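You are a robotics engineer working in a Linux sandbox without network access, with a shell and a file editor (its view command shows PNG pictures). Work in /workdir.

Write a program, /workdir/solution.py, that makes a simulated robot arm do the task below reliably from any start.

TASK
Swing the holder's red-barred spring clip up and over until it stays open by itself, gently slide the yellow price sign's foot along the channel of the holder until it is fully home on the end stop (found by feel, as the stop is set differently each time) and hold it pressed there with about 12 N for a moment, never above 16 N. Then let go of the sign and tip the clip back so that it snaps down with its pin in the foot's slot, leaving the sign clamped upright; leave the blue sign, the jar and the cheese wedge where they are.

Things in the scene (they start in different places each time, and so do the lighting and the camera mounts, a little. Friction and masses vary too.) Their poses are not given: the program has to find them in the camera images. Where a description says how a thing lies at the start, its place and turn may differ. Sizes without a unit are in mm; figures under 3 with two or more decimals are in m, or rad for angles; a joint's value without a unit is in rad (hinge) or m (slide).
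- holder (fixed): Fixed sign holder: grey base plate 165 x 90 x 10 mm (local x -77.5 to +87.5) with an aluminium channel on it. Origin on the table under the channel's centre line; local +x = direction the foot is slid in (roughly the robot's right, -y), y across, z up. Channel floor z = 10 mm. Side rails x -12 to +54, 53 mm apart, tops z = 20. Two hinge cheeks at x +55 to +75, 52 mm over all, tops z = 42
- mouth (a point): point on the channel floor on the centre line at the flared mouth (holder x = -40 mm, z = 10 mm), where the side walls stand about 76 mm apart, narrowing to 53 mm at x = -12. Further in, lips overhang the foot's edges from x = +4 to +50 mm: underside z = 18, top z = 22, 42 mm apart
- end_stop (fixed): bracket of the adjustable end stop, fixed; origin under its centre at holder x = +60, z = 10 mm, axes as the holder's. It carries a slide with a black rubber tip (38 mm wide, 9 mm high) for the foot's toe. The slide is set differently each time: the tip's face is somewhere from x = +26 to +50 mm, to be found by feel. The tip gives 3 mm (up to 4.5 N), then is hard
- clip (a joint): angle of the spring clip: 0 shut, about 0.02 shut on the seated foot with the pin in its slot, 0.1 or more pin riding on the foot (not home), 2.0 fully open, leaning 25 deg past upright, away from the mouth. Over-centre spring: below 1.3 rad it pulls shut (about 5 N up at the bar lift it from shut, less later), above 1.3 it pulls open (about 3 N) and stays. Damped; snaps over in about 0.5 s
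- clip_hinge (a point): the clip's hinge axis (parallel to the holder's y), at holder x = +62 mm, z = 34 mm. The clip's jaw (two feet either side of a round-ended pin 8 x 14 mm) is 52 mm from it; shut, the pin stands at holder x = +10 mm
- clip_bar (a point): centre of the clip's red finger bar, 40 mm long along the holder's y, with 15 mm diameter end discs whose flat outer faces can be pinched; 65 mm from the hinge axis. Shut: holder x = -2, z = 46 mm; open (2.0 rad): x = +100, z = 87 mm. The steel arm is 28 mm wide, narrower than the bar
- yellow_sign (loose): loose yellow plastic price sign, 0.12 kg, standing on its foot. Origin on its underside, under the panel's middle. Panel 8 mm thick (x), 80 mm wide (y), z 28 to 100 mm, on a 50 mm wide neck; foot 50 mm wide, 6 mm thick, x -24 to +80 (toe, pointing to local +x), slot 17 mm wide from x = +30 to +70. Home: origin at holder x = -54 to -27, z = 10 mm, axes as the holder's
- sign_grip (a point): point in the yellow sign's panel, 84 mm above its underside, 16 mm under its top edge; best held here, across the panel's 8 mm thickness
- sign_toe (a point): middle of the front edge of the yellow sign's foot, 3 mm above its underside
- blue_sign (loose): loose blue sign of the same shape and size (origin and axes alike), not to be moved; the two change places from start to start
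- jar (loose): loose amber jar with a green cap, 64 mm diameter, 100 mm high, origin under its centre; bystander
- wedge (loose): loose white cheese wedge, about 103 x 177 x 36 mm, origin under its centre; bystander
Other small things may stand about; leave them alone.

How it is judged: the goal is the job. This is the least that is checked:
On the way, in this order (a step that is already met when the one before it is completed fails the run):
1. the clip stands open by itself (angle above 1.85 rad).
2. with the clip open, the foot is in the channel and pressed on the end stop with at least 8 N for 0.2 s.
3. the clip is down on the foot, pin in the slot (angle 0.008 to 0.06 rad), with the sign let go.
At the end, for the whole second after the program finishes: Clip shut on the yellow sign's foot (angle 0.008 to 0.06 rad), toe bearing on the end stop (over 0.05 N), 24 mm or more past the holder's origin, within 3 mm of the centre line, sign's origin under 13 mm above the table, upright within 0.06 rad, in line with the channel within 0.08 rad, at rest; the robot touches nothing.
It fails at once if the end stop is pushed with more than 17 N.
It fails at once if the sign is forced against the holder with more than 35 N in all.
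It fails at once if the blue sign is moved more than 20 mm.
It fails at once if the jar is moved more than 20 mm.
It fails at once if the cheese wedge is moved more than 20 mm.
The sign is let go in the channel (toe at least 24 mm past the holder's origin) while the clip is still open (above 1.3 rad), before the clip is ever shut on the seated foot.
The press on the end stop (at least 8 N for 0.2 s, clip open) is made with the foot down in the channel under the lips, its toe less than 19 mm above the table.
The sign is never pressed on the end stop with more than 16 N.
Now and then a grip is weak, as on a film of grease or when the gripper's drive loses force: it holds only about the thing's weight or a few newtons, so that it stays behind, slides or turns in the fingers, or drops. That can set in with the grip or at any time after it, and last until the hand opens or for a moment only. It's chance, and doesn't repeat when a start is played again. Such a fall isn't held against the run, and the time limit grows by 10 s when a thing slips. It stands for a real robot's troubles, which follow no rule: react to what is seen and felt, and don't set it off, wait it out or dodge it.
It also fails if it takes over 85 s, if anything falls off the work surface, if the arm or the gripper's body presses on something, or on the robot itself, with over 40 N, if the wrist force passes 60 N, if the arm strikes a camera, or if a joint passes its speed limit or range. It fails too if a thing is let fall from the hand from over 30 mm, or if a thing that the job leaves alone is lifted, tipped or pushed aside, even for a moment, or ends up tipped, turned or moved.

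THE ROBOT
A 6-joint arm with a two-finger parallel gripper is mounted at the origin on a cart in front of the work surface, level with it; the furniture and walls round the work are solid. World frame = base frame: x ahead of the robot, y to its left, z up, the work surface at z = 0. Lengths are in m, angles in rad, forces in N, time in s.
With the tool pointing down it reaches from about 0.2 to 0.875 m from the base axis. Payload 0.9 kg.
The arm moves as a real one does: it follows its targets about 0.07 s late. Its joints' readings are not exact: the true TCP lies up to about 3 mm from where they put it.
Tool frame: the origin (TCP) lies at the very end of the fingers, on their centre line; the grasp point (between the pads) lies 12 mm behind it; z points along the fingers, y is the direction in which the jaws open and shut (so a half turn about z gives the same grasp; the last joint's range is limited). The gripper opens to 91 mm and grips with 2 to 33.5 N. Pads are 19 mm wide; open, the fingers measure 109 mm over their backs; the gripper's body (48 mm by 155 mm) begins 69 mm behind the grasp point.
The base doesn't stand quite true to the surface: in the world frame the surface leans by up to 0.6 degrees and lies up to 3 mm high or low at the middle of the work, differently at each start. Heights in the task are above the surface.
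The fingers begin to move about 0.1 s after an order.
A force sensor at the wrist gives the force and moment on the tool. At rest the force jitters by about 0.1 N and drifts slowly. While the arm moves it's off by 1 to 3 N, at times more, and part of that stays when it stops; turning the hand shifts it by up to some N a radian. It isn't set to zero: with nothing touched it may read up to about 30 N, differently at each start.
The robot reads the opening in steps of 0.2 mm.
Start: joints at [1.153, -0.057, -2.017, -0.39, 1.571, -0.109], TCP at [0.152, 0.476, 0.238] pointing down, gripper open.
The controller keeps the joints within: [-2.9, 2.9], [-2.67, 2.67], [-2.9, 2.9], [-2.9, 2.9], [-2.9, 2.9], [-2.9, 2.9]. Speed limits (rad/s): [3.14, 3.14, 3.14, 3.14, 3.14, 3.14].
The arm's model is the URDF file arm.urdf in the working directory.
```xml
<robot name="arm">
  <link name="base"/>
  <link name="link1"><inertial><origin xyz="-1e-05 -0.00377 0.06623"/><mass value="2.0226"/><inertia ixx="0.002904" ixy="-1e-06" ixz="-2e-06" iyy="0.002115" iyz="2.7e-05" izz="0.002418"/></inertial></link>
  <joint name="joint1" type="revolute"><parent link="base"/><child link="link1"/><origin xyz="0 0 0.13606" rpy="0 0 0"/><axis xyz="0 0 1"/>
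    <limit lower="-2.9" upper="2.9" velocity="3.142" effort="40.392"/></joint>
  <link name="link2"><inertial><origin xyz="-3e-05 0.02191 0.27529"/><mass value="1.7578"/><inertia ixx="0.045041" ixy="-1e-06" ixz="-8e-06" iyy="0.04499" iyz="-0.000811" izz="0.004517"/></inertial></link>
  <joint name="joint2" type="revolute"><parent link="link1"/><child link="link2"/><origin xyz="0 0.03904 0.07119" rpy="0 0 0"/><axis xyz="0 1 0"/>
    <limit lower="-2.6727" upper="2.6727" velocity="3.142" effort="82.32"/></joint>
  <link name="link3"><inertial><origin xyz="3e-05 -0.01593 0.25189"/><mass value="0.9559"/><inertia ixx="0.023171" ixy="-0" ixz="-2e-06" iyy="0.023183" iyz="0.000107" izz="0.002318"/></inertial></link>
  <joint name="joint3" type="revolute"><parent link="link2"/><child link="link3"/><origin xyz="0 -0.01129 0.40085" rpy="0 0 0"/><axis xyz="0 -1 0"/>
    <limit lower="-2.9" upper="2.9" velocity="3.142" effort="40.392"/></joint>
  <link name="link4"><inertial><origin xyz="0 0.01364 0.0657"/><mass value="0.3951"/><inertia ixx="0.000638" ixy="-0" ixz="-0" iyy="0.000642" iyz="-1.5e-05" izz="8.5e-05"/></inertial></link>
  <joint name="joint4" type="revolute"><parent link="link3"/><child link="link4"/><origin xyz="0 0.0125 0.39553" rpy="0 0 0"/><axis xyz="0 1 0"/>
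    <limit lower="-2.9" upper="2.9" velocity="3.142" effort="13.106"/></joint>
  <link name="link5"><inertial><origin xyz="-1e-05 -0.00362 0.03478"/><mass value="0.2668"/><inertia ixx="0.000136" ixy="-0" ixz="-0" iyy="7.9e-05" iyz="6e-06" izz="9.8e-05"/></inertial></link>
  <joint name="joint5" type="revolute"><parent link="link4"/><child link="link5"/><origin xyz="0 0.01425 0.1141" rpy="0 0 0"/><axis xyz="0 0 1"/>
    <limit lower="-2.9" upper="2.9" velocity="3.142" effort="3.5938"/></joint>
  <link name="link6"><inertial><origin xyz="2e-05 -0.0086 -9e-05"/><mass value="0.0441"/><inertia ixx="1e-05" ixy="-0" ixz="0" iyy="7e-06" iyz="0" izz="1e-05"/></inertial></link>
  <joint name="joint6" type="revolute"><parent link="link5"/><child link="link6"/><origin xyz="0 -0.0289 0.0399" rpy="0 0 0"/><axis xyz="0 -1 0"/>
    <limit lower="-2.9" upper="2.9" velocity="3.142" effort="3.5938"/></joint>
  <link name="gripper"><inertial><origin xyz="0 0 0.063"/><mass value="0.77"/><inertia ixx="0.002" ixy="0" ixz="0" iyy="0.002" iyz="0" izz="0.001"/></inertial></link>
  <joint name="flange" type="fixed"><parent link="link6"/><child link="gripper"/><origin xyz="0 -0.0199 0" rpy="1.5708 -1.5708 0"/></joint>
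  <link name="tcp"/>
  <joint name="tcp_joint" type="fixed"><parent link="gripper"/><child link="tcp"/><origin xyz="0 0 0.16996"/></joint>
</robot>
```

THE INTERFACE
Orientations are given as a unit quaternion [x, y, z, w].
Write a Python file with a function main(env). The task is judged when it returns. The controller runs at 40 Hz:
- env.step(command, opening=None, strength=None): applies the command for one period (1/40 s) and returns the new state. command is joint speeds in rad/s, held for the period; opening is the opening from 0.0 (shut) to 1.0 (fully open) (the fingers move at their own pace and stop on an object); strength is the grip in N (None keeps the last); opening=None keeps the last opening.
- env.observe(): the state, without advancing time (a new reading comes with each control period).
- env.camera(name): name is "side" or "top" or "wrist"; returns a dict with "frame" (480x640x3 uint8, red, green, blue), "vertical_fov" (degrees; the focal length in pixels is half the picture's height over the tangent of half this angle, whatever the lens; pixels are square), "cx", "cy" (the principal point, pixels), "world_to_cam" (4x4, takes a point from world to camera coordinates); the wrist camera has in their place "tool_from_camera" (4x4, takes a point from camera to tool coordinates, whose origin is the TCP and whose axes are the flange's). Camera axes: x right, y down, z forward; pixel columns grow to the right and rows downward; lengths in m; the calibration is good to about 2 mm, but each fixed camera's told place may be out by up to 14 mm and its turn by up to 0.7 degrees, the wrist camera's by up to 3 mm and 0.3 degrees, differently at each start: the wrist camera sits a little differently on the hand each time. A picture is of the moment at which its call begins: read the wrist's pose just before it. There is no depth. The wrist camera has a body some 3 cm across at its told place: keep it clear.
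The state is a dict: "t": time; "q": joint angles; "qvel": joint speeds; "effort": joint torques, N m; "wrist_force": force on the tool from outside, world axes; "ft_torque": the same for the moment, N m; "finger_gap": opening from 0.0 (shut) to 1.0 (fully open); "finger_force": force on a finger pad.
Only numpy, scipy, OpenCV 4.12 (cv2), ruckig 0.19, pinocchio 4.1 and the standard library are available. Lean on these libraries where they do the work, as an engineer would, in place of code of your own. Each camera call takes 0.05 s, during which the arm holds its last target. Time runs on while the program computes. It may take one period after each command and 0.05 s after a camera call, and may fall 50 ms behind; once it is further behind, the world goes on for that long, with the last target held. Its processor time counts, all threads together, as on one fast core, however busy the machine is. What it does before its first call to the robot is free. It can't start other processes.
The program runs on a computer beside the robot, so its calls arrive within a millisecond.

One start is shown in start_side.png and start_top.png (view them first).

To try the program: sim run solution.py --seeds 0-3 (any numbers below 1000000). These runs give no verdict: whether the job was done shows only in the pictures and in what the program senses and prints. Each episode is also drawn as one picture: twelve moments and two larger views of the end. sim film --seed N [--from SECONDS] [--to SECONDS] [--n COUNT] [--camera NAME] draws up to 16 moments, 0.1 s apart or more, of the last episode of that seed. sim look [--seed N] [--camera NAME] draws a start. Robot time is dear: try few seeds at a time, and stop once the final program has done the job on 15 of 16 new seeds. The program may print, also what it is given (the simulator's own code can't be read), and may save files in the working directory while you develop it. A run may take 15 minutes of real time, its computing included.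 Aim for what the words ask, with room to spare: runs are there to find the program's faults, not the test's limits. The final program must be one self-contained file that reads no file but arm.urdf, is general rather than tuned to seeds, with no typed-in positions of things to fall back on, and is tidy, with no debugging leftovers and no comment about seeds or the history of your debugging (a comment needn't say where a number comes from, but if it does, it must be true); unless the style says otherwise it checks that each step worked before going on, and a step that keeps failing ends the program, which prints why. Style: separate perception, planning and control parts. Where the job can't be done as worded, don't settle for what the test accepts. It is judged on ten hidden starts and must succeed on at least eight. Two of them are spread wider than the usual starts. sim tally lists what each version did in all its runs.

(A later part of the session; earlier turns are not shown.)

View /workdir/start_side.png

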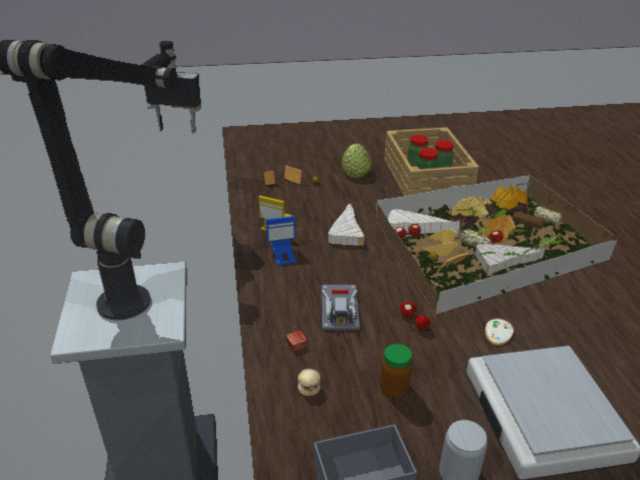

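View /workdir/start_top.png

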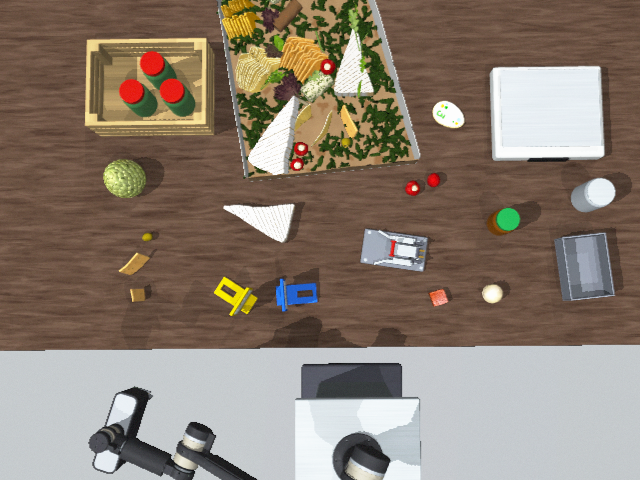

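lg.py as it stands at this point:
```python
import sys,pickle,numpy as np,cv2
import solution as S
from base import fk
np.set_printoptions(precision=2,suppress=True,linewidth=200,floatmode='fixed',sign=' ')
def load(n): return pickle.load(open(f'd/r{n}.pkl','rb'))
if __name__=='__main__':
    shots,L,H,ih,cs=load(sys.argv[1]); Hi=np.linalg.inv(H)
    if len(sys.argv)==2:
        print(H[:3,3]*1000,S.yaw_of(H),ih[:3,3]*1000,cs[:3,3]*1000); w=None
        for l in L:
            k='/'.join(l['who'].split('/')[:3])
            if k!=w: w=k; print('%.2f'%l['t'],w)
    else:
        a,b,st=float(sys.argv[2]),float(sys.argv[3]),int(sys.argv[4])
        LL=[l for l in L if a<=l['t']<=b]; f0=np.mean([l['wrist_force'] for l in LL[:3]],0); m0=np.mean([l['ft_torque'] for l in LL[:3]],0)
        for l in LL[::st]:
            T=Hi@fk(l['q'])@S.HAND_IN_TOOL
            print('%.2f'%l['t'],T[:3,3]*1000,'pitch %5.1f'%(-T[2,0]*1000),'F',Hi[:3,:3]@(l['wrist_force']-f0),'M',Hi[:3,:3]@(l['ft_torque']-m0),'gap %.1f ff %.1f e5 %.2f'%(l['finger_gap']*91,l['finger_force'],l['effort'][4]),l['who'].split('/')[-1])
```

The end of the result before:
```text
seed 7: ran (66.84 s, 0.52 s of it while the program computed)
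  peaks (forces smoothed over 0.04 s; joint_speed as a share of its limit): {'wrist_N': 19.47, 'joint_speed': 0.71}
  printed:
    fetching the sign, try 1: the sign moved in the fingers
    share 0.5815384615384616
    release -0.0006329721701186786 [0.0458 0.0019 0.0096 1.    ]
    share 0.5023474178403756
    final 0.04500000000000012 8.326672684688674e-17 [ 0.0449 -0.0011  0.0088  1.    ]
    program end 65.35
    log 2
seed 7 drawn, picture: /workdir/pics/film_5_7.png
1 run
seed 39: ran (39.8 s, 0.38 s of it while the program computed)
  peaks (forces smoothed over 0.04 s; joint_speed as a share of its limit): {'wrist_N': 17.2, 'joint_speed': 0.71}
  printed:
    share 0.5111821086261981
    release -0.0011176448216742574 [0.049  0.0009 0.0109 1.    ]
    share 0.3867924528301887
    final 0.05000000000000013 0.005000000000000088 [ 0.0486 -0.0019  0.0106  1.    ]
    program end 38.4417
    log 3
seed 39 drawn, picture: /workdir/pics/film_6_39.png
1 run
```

```bash
cd /workdir; python3 lg.py 2; python3 lg.py 3;  python3 lg.py 3 5.5 10 6; python3 lg.py 3 19 32 6; python3 -c "
from lg import *
shots,L,H,ih,cs=load(2)
print([(i,round(s['t'],1),s['who'].split('/')[-1]) for i,s in enumerate(shots)])"
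```

View /workdir/pics/film_5_7.png

```text
[ 502.38 -188.85    1.35] -1.7331595303314329 [  0.23  -0.65 -60.32] [ 0.22  1.76  0.00]
0.03 
0.33 survey/look_at_holder
0.35 survey/look_at_holder/travel
2.55 survey/look_at_holder/still_view
2.85 survey
4.00 survey/still_view
4.40 survey
4.58 open_clip/swing_clip
6.70 open_clip/swing_clip/lead_bar
8.80 open_clip/swing_clip
9.82 open_clip/swing_clip/still_view
10.12 fetch_sign/look_at_sign
10.15 fetch_sign/look_at_sign/travel
11.45 fetch_sign/look_at_sign/still_view
11.85 fetch_sign
13.20 fetch_sign/grip_sign
14.22 fetch_sign/carry
15.62 fetch_sign/put_down/rest_sign
16.43 fetch_sign/put_down
17.05 fetch_sign/look_at_sign
17.07 fetch_sign/look_at_sign/travel
19.73 fetch_sign/look_at_sign/still_view
20.02 fetch_sign
21.40 fetch_sign/grip_sign
22.43 fetch_sign/carry
23.12 fetch_sign/put_down/rest_sign
24.10 fetch_sign/put_down
24.70 fetch_sign/look_at_sign
24.73 fetch_sign/look_at_sign/travel
25.55 fetch_sign/look_at_sign/still_view
25.85 fetch_sign
27.23 fetch_sign/grip_sign
28.25 fetch_sign/carry
31.80 fetch_sign/line_up
31.82 fetch_sign/line_up/still_view
32.12 fetch_sign/line_up
33.35 seat_sign
34.38 seat_sign/slide_to_stop/glide
36.95 seat_sign/slide_to_stop
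37.30 seat_sign/slide_to_stop/glide
40.83 seat_sign/press/glide
43.67 seat_sign/let_go/ease_off
46.25 seat_sign/let_go
47.45 seat_sign/let_go/creep
53.60 seat_sign/let_go
54.35 shut_clip/swing_clip
57.27 shut_clip/swing_clip/lead_bar
58.45 shut_clip/swing_clip
59.45 shut_clip/swing_clip/still_view
59.75 back/inspect/look_at_holder
61.20 back
[458.87  -9.18   1.27] -1.6867624327471529 [  0.10  -0.10 -59.21] [-1.40  0.45  0.00]
0.03 
0.37 survey/look_at_holder
0.39 survey/look_at_holder/travel
2.22 survey/look_at_holder/still_view
2.52 survey
3.67 survey/still_view
4.04 survey
4.22 open_clip/swing_clip
6.29 open_clip/swing_clip/lead_bar
8.39 open_clip/swing_clip
9.42 open_clip/swing_clip/still_view
9.72 fetch_sign/look_at_sign
9.74 fetch_sign/look_at_sign/travel
11.07 fetch_sign/look_at_sign/still_view
11.44 fetch_sign
12.79 fetch_sign/grip_sign
13.82 fetch_sign/carry
17.77 fetch_sign/line_up
17.79 fetch_sign/line_up/still_view
18.09 fetch_sign/line_up
19.27 seat_sign
20.04 seat_sign/slide_to_stop/glide
21.22 seat_sign/slide_to_stop
21.52 seat_sign/slide_to_stop/glide
25.54 seat_sign/press/glide
27.77 seat_sign/let_go/ease_off
29.69 seat_sign/let_go
31.64 shut_clip/swing_clip
34.54 shut_clip/swing_clip/lead_bar
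35.72 shut_clip/swing_clip
36.72 shut_clip/swing_clip/still_view
37.02 inspect/look_at_holder
37.04 inspect/look_at_holder/travel
38.17 inspect/look_at_holder/still_view
5.52 [-1.31  0.33 34.29] pitch   0.8 F [-0.01 -0.01 -0.05] M [-0.00  0.02  0.00] gap 58.1 ff 0.0 e5 0.04 swing_clip
5.67 [-1.41  0.15 34.19] pitch   0.5 F [-0.10  0.02 -0.07] M [ 0.00  0.02  0.01] gap 52.0 ff 0.0 e5 0.05 swing_clip
5.82 [-1.49  0.05 34.07] pitch   0.2 F [-0.19 -0.12 -0.20] M [ 0.01  0.01  0.01] gap 45.7 ff 0.0 e5 0.05 swing_clip
5.97 [-1.56  0.78 34.24] pitch   1.9 F [-0.82  6.71 -4.87] M [ 1.10  0.15 -0.00] gap 39.9 ff 20.0 e5 -0.16 swing_clip
6.12 [-1.56  0.81 34.09] pitch   1.5 F [-0.30  3.84 -2.32] M [ 0.63  0.02 -0.01] gap 39.9 ff 20.0 e5 -0.10 swing_clip
6.27 [-1.55  0.82 34.07] pitch   1.0 F [-0.28  3.11 -1.51] M [ 0.55 -0.00 -0.03] gap 39.9 ff 20.0 e5 -0.09 swing_clip
6.42 [-1.54  0.82 34.06] pitch  -0.1 F [-0.37  2.96 -0.87] M [ 0.62  0.01 -0.04] gap 39.9 ff 20.0 e5 -0.09 lead_bar
6.57 [-1.26  0.67 35.62] pitch  -3.1 F [-0.79  7.88 -8.67] M [ 1.64  0.33 -0.01] gap 39.9 ff 20.0 e5 -0.31 lead_bar
6.72 [  0.02   0.63  40.51] pitch  -5.2 F [-0.16  7.50 -8.50] M [ 1.44  0.29 -0.01] gap 39.9 ff 20.0 e5 -0.30 lead_bar
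6.87 [  2.68   0.55  47.84] pitch  -6.8 F [-0.71  6.61 -9.07] M [ 1.36  0.26 -0.02] gap 39.9 ff 20.0 e5 -0.30 lead_bar
7.02 [  7.25   0.52  56.60] pitch  -7.9 F [-1.71  5.60 -8.55] M [ 1.16  0.58  0.00] gap 39.9 ff 20.0 e5 -0.57 lead_bar
7.17 [ 14.00   0.51  65.60] pitch  -8.5 F [-3.79  3.38 -5.89] M [ 0.81  0.92 -0.04] gap 39.9 ff 20.0 e5 -0.96 lead_bar
7.32 [ 22.87   0.52  73.76] pitch  -8.3 F [-6.47  0.78 -2.64] M [ 0.23  1.35 -0.02] gap 39.9 ff 20.0 e5 -1.40 lead_bar
7.47 [ 33.43   0.61  80.21] pitch  -6.8 F [-9.24 -5.35  3.81] M [-0.78  1.82 -0.05] gap 39.9 ff 20.0 e5 -1.79 lead_bar
7.62 [ 45.88   0.69  84.61] pitch  -4.3 F [ -8.58 -10.38  10.79] M [-1.69  1.76 -0.04] gap 39.9 ff 20.0 e5 -1.83 lead_bar
7.77 [ 60.46   0.71  86.68] pitch  -2.2 F [-5.82 -8.85 10.58] M [-1.49  1.07  0.00] gap 39.9 ff 20.0 e5 -1.05 lead_bar
7.92 [ 73.18   0.53  86.15] pitch  -1.8 F [-3.13 -2.70  3.03] M [-0.43  0.67 -0.02] gap 39.9 ff 20.0 e5 -0.72 lead_bar
8.07 [ 84.05   0.56  83.81] pitch  -2.0 F [-0.15 -3.16  3.15] M [-0.42  0.38 -0.01] gap 39.9 ff 20.0 e5 -0.38 lead_bar
8.22 [ 90.81   0.57  81.37] pitch  -2.5 F [-0.35 -2.72  0.92] M [-0.40  0.29 -0.01] gap 39.7 ff 20.0 e5 -0.26 lead_bar
8.37 [ 93.74   0.58  80.08] pitch  -2.7 F [-0.69 -3.08 -0.04] M [-0.54  0.26  0.02] gap 39.7 ff 20.0 e5 -0.20 lead_bar
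8.52 [ 95.01   1.21  80.57] pitch  -0.0 F [-0.07  0.18  0.61] M [ 0.02 -0.01 -0.03] gap 43.0 ff 0.0 e5 -0.02 swing_clip
8.67 [ 94.08   1.41  80.54] pitch   0.8 F [-0.27 -0.36 -0.54] M [ 0.01  0.05 -0.00] gap 58.5 ff 0.0 e5 0.01 swing_clip
8.82 [ 93.84   1.09  81.00] pitch  -0.3 F [-0.04  0.07 -0.97] M [-0.01 -0.01 -0.00] gap 59.9 ff 0.0 e5 -0.01 swing_clip
8.97 [ 93.74   0.50  93.08] pitch  -2.4 F [-0.33  0.04 -0.71] M [-0.00 -0.00 -0.01] gap 60.1 ff 0.0 e5 -0.03 swing_clip
9.12 [  93.90    1.26  119.26] pitch   0.1 F [ 0.62 -2.24 -0.78] M [-0.01  0.00 -0.01] gap 60.1 ff 0.0 e5 -0.03 swing_clip
9.27 [  94.04    2.03  140.59] pitch   3.2 F [ 0.66 -0.15  0.55] M [ 0.02  0.01 -0.01] gap 60.1 ff 0.0 e5 -0.03 swing_clip
9.42 [  93.76    1.29  144.85] pitch   0.7 F [-0.23 -0.37 -0.45] M [-0.01  0.00 -0.02] gap 60.1 ff 0.0 e5 -0.06 still_view
9.57 [  93.65    1.03  144.68] pitch  -0.5 F [ 0.06 -0.17 -0.37] M [ 0.01  0.02 -0.00] gap 60.1 ff 0.0 e5 -0.06 still_view
9.77 [  93.54    1.03  144.73] pitch  -0.5 F [ 0.03 -0.18 -0.33] M [-0.00  0.01 -0.00] gap 60.1 ff 0.0 e5 -0.05 travel
9.92 [  90.42    1.23  144.94] pitch  -1.4 F [ 0.91  0.65 -1.01] M [ 0.02 -0.05  0.00] gap 47.4 ff 0.0 e5 0.13 travel
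19.02 [-82.91   0.52  75.81] pitch   7.8 F [-0.04  0.02 -0.09] M [-0.01  0.01 -0.01] gap 7.9 ff 33.5 e5 0.03 line_up
19.17 [-82.94   0.58  75.79] pitch   7.9 F [-0.02 -0.12  0.09] M [ 0.01 -0.01 -0.01] gap 7.9 ff 33.5 e5 0.04 line_up
19.32 [-82.91   0.56  75.64] pitch   7.9 F [ 0.11 -0.24  0.10] M [ 0.02  0.01  0.00] gap 7.9 ff 33.5 e5 0.05 seat_sign
19.47 [-82.91   0.46  74.61] pitch   7.9 F [ 0.10 -0.25  0.03] M [ 0.01  0.01 -0.01] gap 7.9 ff 33.5 e5 0.04 seat_sign
19.62 [-82.91   0.43  73.49] pitch   7.9 F [ 0.00  0.06  0.04] M [ 0.01 -0.02 -0.02] gap 7.9 ff 33.5 e5 0.05 seat_sign
19.77 [-82.90   0.43  72.45] pitch   7.8 F [ 0.12  0.10  0.06] M [-0.02  0.00 -0.01] gap 7.9 ff 33.5 e5 0.05 seat_sign
19.92 [-82.90   0.43  71.38] pitch   7.8 F [-0.00  0.01 -0.26] M [-0.01 -0.03 -0.02] gap 7.9 ff 33.5 e5 0.05 seat_sign
20.07 [-82.93   0.92  71.29] pitch   8.3 F [-0.35 -0.97  2.54] M [-0.11 -0.00 -0.01] gap 7.9 ff 33.5 e5 0.00 glide
20.22 [-80.70   1.02  71.29] pitch   9.0 F [-0.58 -0.11  2.51] M [ 0.06  0.11  0.02] gap 7.9 ff 33.5 e5 -0.14 glide
20.37 [-77.54   0.75  71.28] pitch   8.8 F [-0.96  0.23  2.04] M [ 0.06  0.12  0.01] gap 7.9 ff 33.5 e5 -0.22 glide
20.52 [-74.30   0.50  71.28] pitch   8.4 F [-0.80  0.56  1.74] M [ 0.05  0.14  0.01] gap 7.9 ff 33.5 e5 -0.22 glide
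20.67 [-71.18   0.40  71.27] pitch   8.1 F [-0.65  0.29  2.14] M [ 0.05  0.12  0.01] gap 7.9 ff 33.5 e5 -0.22 glide
20.82 [-68.11   0.30  71.23] pitch   8.0 F [-0.40 -0.29  1.70] M [ 0.05  0.12 -0.01] gap 7.9 ff 33.5 e5 -0.23 glide
20.97 [-65.10   0.24  71.22] pitch   7.9 F [-0.84  0.30  1.85] M [ 0.05  0.14  0.00] gap 7.9 ff 33.5 e5 -0.24 glide
21.12 [-62.09   0.21  71.21] pitch   7.8 F [-0.82 -0.14  1.77] M [ 0.04  0.15  0.01] gap 7.9 ff 33.5 e5 -0.23 glide
21.27 [-59.46   0.23  71.20] pitch   7.5 F [-0.40 -0.30  1.66] M [ 0.04  0.12  0.02] gap 7.9 ff 33.5 e5 -0.19 slide_to_stop
21.42 [-59.30   0.25  71.21] pitch   7.6 F [-0.48 -0.25  1.52] M [-0.00  0.11 -0.01] gap 7.9 ff 33.5 e5 -0.17 slide_to_stop
21.57 [-59.15   0.25  71.20] pitch   7.6 F [-0.41 -0.17  1.44] M [ 0.02  0.10  0.01] gap 7.9 ff 33.5 e5 -0.15 glide
21.72 [-58.04   0.25  71.20] pitch   7.5 F [-0.44 -0.02  1.14] M [ 0.02  0.09  0.01] gap 7.9 ff 33.5 e5 -0.12 glide
21.87 [-56.81   0.25  71.20] pitch   7.5 F [-0.15  0.31  0.76] M [ 0.02  0.09  0.01] gap 7.9 ff 33.5 e5 -0.10 glide
22.02 [-55.61   0.25  71.20] pitch   7.5 F [-0.20 -0.22  0.80] M [ 0.02  0.07  0.00] gap 7.9 ff 33.5 e5 -0.08 glide
22.17 [-54.38   0.25  71.17] pitch   7.4 F [-0.21 -0.21  0.53] M [ 0.02  0.04 -0.01] gap 7.9 ff 33.5 e5 -0.05 glide
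22.32 [-53.17   0.23  71.18] pitch   7.4 F [-0.29  0.05  0.92] M [-0.00  0.05  0.01] gap 7.9 ff 33.5 e5 -0.02 glide
22.47 [-51.98   0.24  71.20] pitch   7.5 F [-0.25  0.15  0.56] M [ 0.03  0.02  0.00] gap 7.9 ff 33.5 e5 -0.00 glide
22.62 [-50.82   0.25  71.21] pitch   7.6 F [ 0.01 -0.16  0.32] M [-0.02  0.03  0.01] gap 7.9 ff 33.5 e5 0.02 glide
22.77 [-49.61   0.24  71.19] pitch   7.6 F [-0.22 -0.06  0.03] M [ 0.01 -0.01  0.01] gap 7.9 ff 33.5 e5 0.03 glide
22.92 [-48.42   0.25  71.21] pitch   7.6 F [-0.12 -0.24 -0.16] M [-0.01 -0.01  0.02] gap 7.9 ff 33.5 e5 0.04 glide
23.07 [-47.26   0.30  71.26] pitch   7.7 F [ 0.10 -0.30 -0.42] M [-0.00 -0.00 -0.01] gap 7.9 ff 33.5 e5 0.04 glide
23.22 [-46.09   0.34  71.31] pitch   7.8 F [ 0.00  0.12 -0.25] M [ 0.01 -0.02 -0.00] gap 7.9 ff 33.5 e5 0.04 glide
23.37 [-44.89   0.35  71.32] pitch   7.8 F [-0.34 -0.11 -0.41] M [ 0.00 -0.02  0.01] gap 7.9 ff 33.5 e5 0.04 glide
23.52 [-43.70   0.36  71.35] pitch   7.8 F [-0.24 -0.05 -0.00] M [-0.01 -0.01 -0.01] gap 7.9 ff 33.5 e5 0.04 glide
23.67 [-42.49   0.40  71.36] pitch   7.8 F [-0.15 -0.23  0.14] M [-0.02 -0.01  0.00] gap 7.9 ff 33.5 e5 0.04 glide
23.82 [-41.30   0.38  71.36] pitch   7.8 F [-0.39 -0.22 -0.29] M [-0.00 -0.00  0.00] gap 7.9 ff 33.5 e5 0.04 glide
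23.97 [-40.09   0.38  71.35] pitch   7.8 F [-0.20 -0.23 -0.16] M [-0.01 -0.03  0.00] gap 7.9 ff 33.5 e5 0.04 glide
24.12 [-38.91   0.38  71.36] pitch   7.8 F [ 0.06  0.03 -0.35] M [ 0.00 -0.01 -0.02] gap 7.9 ff 33.5 e5 0.04 glide
24.27 [-37.70   0.38  71.35] pitch   7.8 F [ 0.26 -0.00 -0.01] M [-0.01  0.01  0.00] gap 7.9 ff 33.5 e5 0.04 glide
24.42 [-36.50   0.38  71.36] pitch   7.8 F [ 0.08 -0.21 -0.05] M [ 0.00  0.00 -0.00] gap 7.9 ff 33.5 e5 0.05 glide
24.57 [-35.32   0.38  71.36] pitch   7.9 F [ 0.26 -0.06  0.04] M [-0.01 -0.01 -0.02] gap 7.9 ff 33.5 e5 0.04 glide
24.72 [-34.12   0.35  71.35] pitch   7.9 F [-0.24 -0.09 -0.53] M [-0.00 -0.00  0.00] gap 7.9 ff 33.5 e5 0.03 glide
24.87 [-32.91   0.39  71.37] pitch   7.9 F [-0.14  0.06 -0.48] M [-0.01 -0.02  0.00] gap 7.9 ff 33.5 e5 0.04 glide
25.02 [-31.73   0.37  71.36] pitch   7.9 F [-0.16 -0.04  0.04] M [ 0.01 -0.01  0.01] gap 7.9 ff 33.5 e5 0.03 glide
25.17 [-30.80   0.39  71.42] pitch   8.7 F [-0.59 -0.33  0.07] M [-0.04  0.13  0.00] gap 7.9 ff 33.5 e5 -0.11 glide
25.32 [-30.06   0.44  71.51] pitch   9.7 F [-1.48 -0.38  0.73] M [-0.06  0.31 -0.01] gap 7.7 ff 33.5 e5 -0.31 glide
25.47 [-29.23   0.46  71.60] pitch  10.5 F [-2.53 -0.73  1.38] M [-0.14  0.54 -0.03] gap 7.7 ff 33.5 e5 -0.54 glide
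25.62 [-28.39   0.46  71.65] pitch  10.9 F [-3.57 -0.64  2.13] M [-0.19  0.78 -0.06] gap 7.7 ff 33.5 e5 -0.79 glide
25.77 [-27.84   0.54  71.80] pitch  12.0 F [-5.82 -0.95  2.95] M [-0.30  1.11 -0.08] gap 7.7 ff 33.5 e5 -1.16 glide
25.92 [-27.67   0.55  71.97] pitch  13.8 F [-6.54 -1.53  3.29] M [-0.38  1.29 -0.09] gap 7.7 ff 33.5 e5 -1.36 glide
26.07 [-27.49   0.54  72.19] pitch  15.5 F [-7.31 -1.58  3.62] M [-0.43  1.50 -0.13] gap 7.7 ff 33.6 e5 -1.56 glide
26.22 [-27.30   0.56  72.43] pitch  17.2 F [-8.35 -1.67  3.86] M [-0.46  1.67 -0.12] gap 7.7 ff 33.6 e5 -1.76 glide
26.37 [-27.09   0.53  72.64] pitch  18.9 F [-8.80 -1.92  4.00] M [-0.49  1.87 -0.12] gap 7.7 ff 33.6 e5 -1.95 glide
26.52 [-26.85   0.50  72.89] pitch  20.5 F [-9.51 -1.68  4.06] M [-0.48  2.05 -0.13] gap 7.9 ff 33.6 e5 -2.15 glide
26.67 [-26.65   0.47  73.13] pitch  22.0 F [-10.01  -1.72   3.70] M [-0.45  2.22 -0.13] gap 7.9 ff 33.7 e5 -2.30 glide
26.82 [-26.53   0.38  73.24] pitch  23.1 F [-11.02  -1.52   3.44] M [-0.36  2.31 -0.12] gap 7.9 ff 33.7 e5 -2.44 glide
26.97 [-26.44   0.31  73.30] pitch  23.9 F [-11.34  -1.43   3.18] M [-0.32  2.43 -0.14] gap 7.9 ff 33.7 e5 -2.52 glide
27.12 [-26.39   0.27  73.39] pitch  24.4 F [-11.66  -1.30   2.85] M [-0.26  2.48 -0.14] gap 7.9 ff 33.7 e5 -2.58 glide
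27.27 [-26.32   0.21  73.41] pitch  24.6 F [-11.70  -1.30   2.68] M [-0.27  2.48 -0.11] gap 7.9 ff 33.7 e5 -2.60 glide
27.42 [-26.28   0.16  73.42] pitch  25.0 F [-11.74  -1.29   2.43] M [-0.24  2.55 -0.12] gap 7.9 ff 33.7 e5 -2.64 glide
27.57 [-26.28   0.15  73.46] pitch  25.3 F [-12.10  -1.19   2.38] M [-0.23  2.57 -0.13] gap 7.9 ff 33.7 e5 -2.68 glide
27.72 [-26.25   0.11  73.45] pitch  25.4 F [-12.17  -1.13   2.33] M [-0.21  2.58 -0.13] gap 7.9 ff 33.7 e5 -2.70 glide
27.87 [-26.27   0.12  73.47] pitch  25.3 F [-11.78  -0.71   2.07] M [-0.17  2.51 -0.12] gap 7.9 ff 33.7 e5 -2.70 glide
28.02 [-26.41  -0.02  73.41] pitch  23.5 F [-8.72  0.12  0.73] M [ 0.04  2.02 -0.04] gap 7.9 ff 33.7 e5 -2.52 glide
28.17 [-26.55  -0.20  73.34] pitch  19.9 F [-6.80  0.84 -0.60] M [ 0.16  1.70 -0.01] gap 7.9 ff 33.7 e5 -2.09 glide
28.32 [-26.78  -0.41  73.17] pitch  16.9 F [-5.35  1.22 -1.35] M [ 0.27  1.41  0.03] gap 7.9 ff 33.7 e5 -1.75 glide
28.47 [-27.05  -0.54  73.00] pitch  14.8 F [-4.69  1.48 -1.36] M [ 0.37  1.28  0.05] gap 7.9 ff 33.7 e5 -1.60 glide
28.62 [-27.25  -0.50  72.78] pitch  11.8 F [-4.47  1.53 -1.89] M [ 0.38  1.26  0.07] gap 7.9 ff 33.7 e5 -1.55 glide
28.77 [-27.56  -0.34  72.58] pitch   9.2 F [-4.15  1.61 -2.23] M [ 0.38  1.17  0.08] gap 7.9 ff 33.7 e5 -1.44 glide
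28.92 [-28.02  -0.19  72.48] pitch   7.7 F [-3.67  1.22 -1.89] M [ 0.27  1.06  0.05] gap 7.9 ff 33.6 e5 -1.31 glide
29.07 [-28.48  -0.10  72.50] pitch   6.9 F [-3.36  0.96 -1.88] M [ 0.20  0.96  0.05] gap 7.9 ff 33.6 e5 -1.19 glide
29.22 [-28.89  -0.05  72.53] pitch   6.4 F [-2.89  0.38 -1.66] M [ 0.11  0.84  0.05] gap 7.7 ff 33.6 e5 -1.05 glide
29.37 [-29.19  -0.04  72.52] pitch   6.3 F [-2.31  0.40 -1.67] M [ 0.08  0.72  0.03] gap 7.7 ff 33.6 e5 -0.92 glide
29.52 [-29.40  -0.02  72.52] pitch   6.1 F [-1.94  0.42 -1.99] M [ 0.07  0.64  0.00] gap 7.7 ff 33.6 e5 -0.78 glide
29.72 [-29.63  -0.06  72.47] pitch   6.0 F [-1.60  0.46 -2.27] M [ 0.07  0.56  0.02] gap 7.7 ff 33.6 e5 -0.57 let_go
29.87 [-29.65   0.12  72.63] pitch   5.8 F [-1.33 -0.63 -0.47] M [-0.09  0.33 -0.01] gap 8.1 ff 4.5 e5 -0.45 let_go
30.02 [-29.41   0.89  73.21] pitch   4.7 F [-0.08 -0.29  0.35] M [-0.00  0.04  0.00] gap 8.4 ff 0.4 e5 -0.12 let_go
30.17 [-29.72   1.15  73.42] pitch   6.0 F [-0.45 -0.31  0.67] M [-0.03  0.12  0.01] gap 9.1 ff 0.4 e5 -0.09 let_go
30.32 [-29.82   1.19  73.46] pitch   6.6 F [ 0.03 -0.66  1.31] M [-0.04  0.04 -0.01] gap 9.7 ff 0.1 e5 -0.06 let_go
30.47 [-29.83   1.52  73.71] pitch   6.6 F [-0.05 -0.15  1.52] M [ 0.00 -0.01 -0.00] gap 10.2 ff 0.0 e5 0.05 let_go
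30.62 [-29.97   1.52  73.70] pitch   7.2 F [ 0.07 -0.00  1.48] M [-0.01 -0.03 -0.01] gap 10.9 ff 0.0 e5 0.05 let_go
30.77 [-30.11   1.53  73.73] pitch   7.6 F [-0.08 -0.01  1.51] M [ 0.02 -0.04  0.01] gap 26.2 ff 0.0 e5 0.05 let_go
30.97 [-30.26   1.53  73.76] pitch   7.8 F [ 0.06  0.15  1.16] M [-0.01 -0.01 -0.01] gap 29.9 ff 0.0 e5 0.05 let_go
31.12 [-30.21   0.35  79.87] pitch   7.7 F [-0.24 -0.02  0.03] M [ 0.01 -0.02  0.01] gap 30.0 ff 0.0 e5 0.05 let_go
31.27 [-30.24   0.62 103.58] pitch   7.8 F [-0.24 -0.34  1.05] M [ 0.02 -0.03  0.01] gap 30.0 ff 0.0 e5 0.05 let_go
31.42 [-30.32   1.46 131.64] pitch   7.9 F [-0.46  0.11  0.41] M [-0.01 -0.02 -0.02] gap 30.0 ff 0.0 e5 0.06 let_go
31.57 [-30.34   1.45 144.87] pitch   7.9 F [-0.41  0.23  1.86] M [-0.00 -0.03 -0.00] gap 30.0 ff 0.0 e5 0.06 let_go
31.72 [-30.34   0.62 145.21] pitch   7.9 F [-0.00 -0.17  1.52] M [ 0.01 -0.02 -0.03] gap 30.0 ff 0.0 e5 0.05 swing_clip
31.87 [-26.58   1.04 145.71] pitch   8.2 F [-0.07  0.52  0.30] M [ 0.01  0.04 -0.02] gap 46.2 ff 0.0 e5 -0.03 swing_clip
[(0, 0.1, '__init__'), (1, 2.8, 'still_view'), (2, 4.2, 'still_view'), (3, 10.1, 'still_view'), (4, 11.7, 'still_view'), (5, 14.2, 'grip_sign'), (6, 14.2, 'sign_slipping'), (7, 14.5, 'sign_slipping'), (8, 14.8, 'sign_slipping'), (9, 15.2, 'sign_slipping'), (10, 15.5, 'sign_slipping'), (11, 19.9, 'still_view'), (12, 22.4, 'grip_sign'), (13, 22.4, 'sign_slipping'), (14, 22.7, 'sign_slipping'), (15, 23.1, 'sign_slipping'), (16, 25.8, 'still_view'), (17, 28.2, 'grip_sign'), (18, 28.2, 'sign_slipping'), (19, 28.6, 'sign_slipping'), (20, 28.9, 'sign_slipping'), (21, 29.2, 'sign_slipping'), (22, 29.5, 'sign_slipping'), (23, 29.8, 'sign_slipping'), (24, 30.1, 'sign_slipping'), (25, 30.4, 'sign_slipping'), (26, 30.7, 'sign_slipping'), (27, 31.1, 'sign_slipping'), (28, 31.4, 'sign_slipping'), (29, 31.7, 'sign_slipping'), (30, 32.0, 'still_view'), (31, 37.2, 'res'), (32, 46.2, 'let_go'), (33, 47.4, 'let_go'), (34, 49.4, 'creep'), (35, 51.5, 'creep'),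 (36, 53.5, 'creep'), (37, 59.7, 'still_view'), (38, 61.1, 'still_view'), (39, 64.5, 'back')]
```

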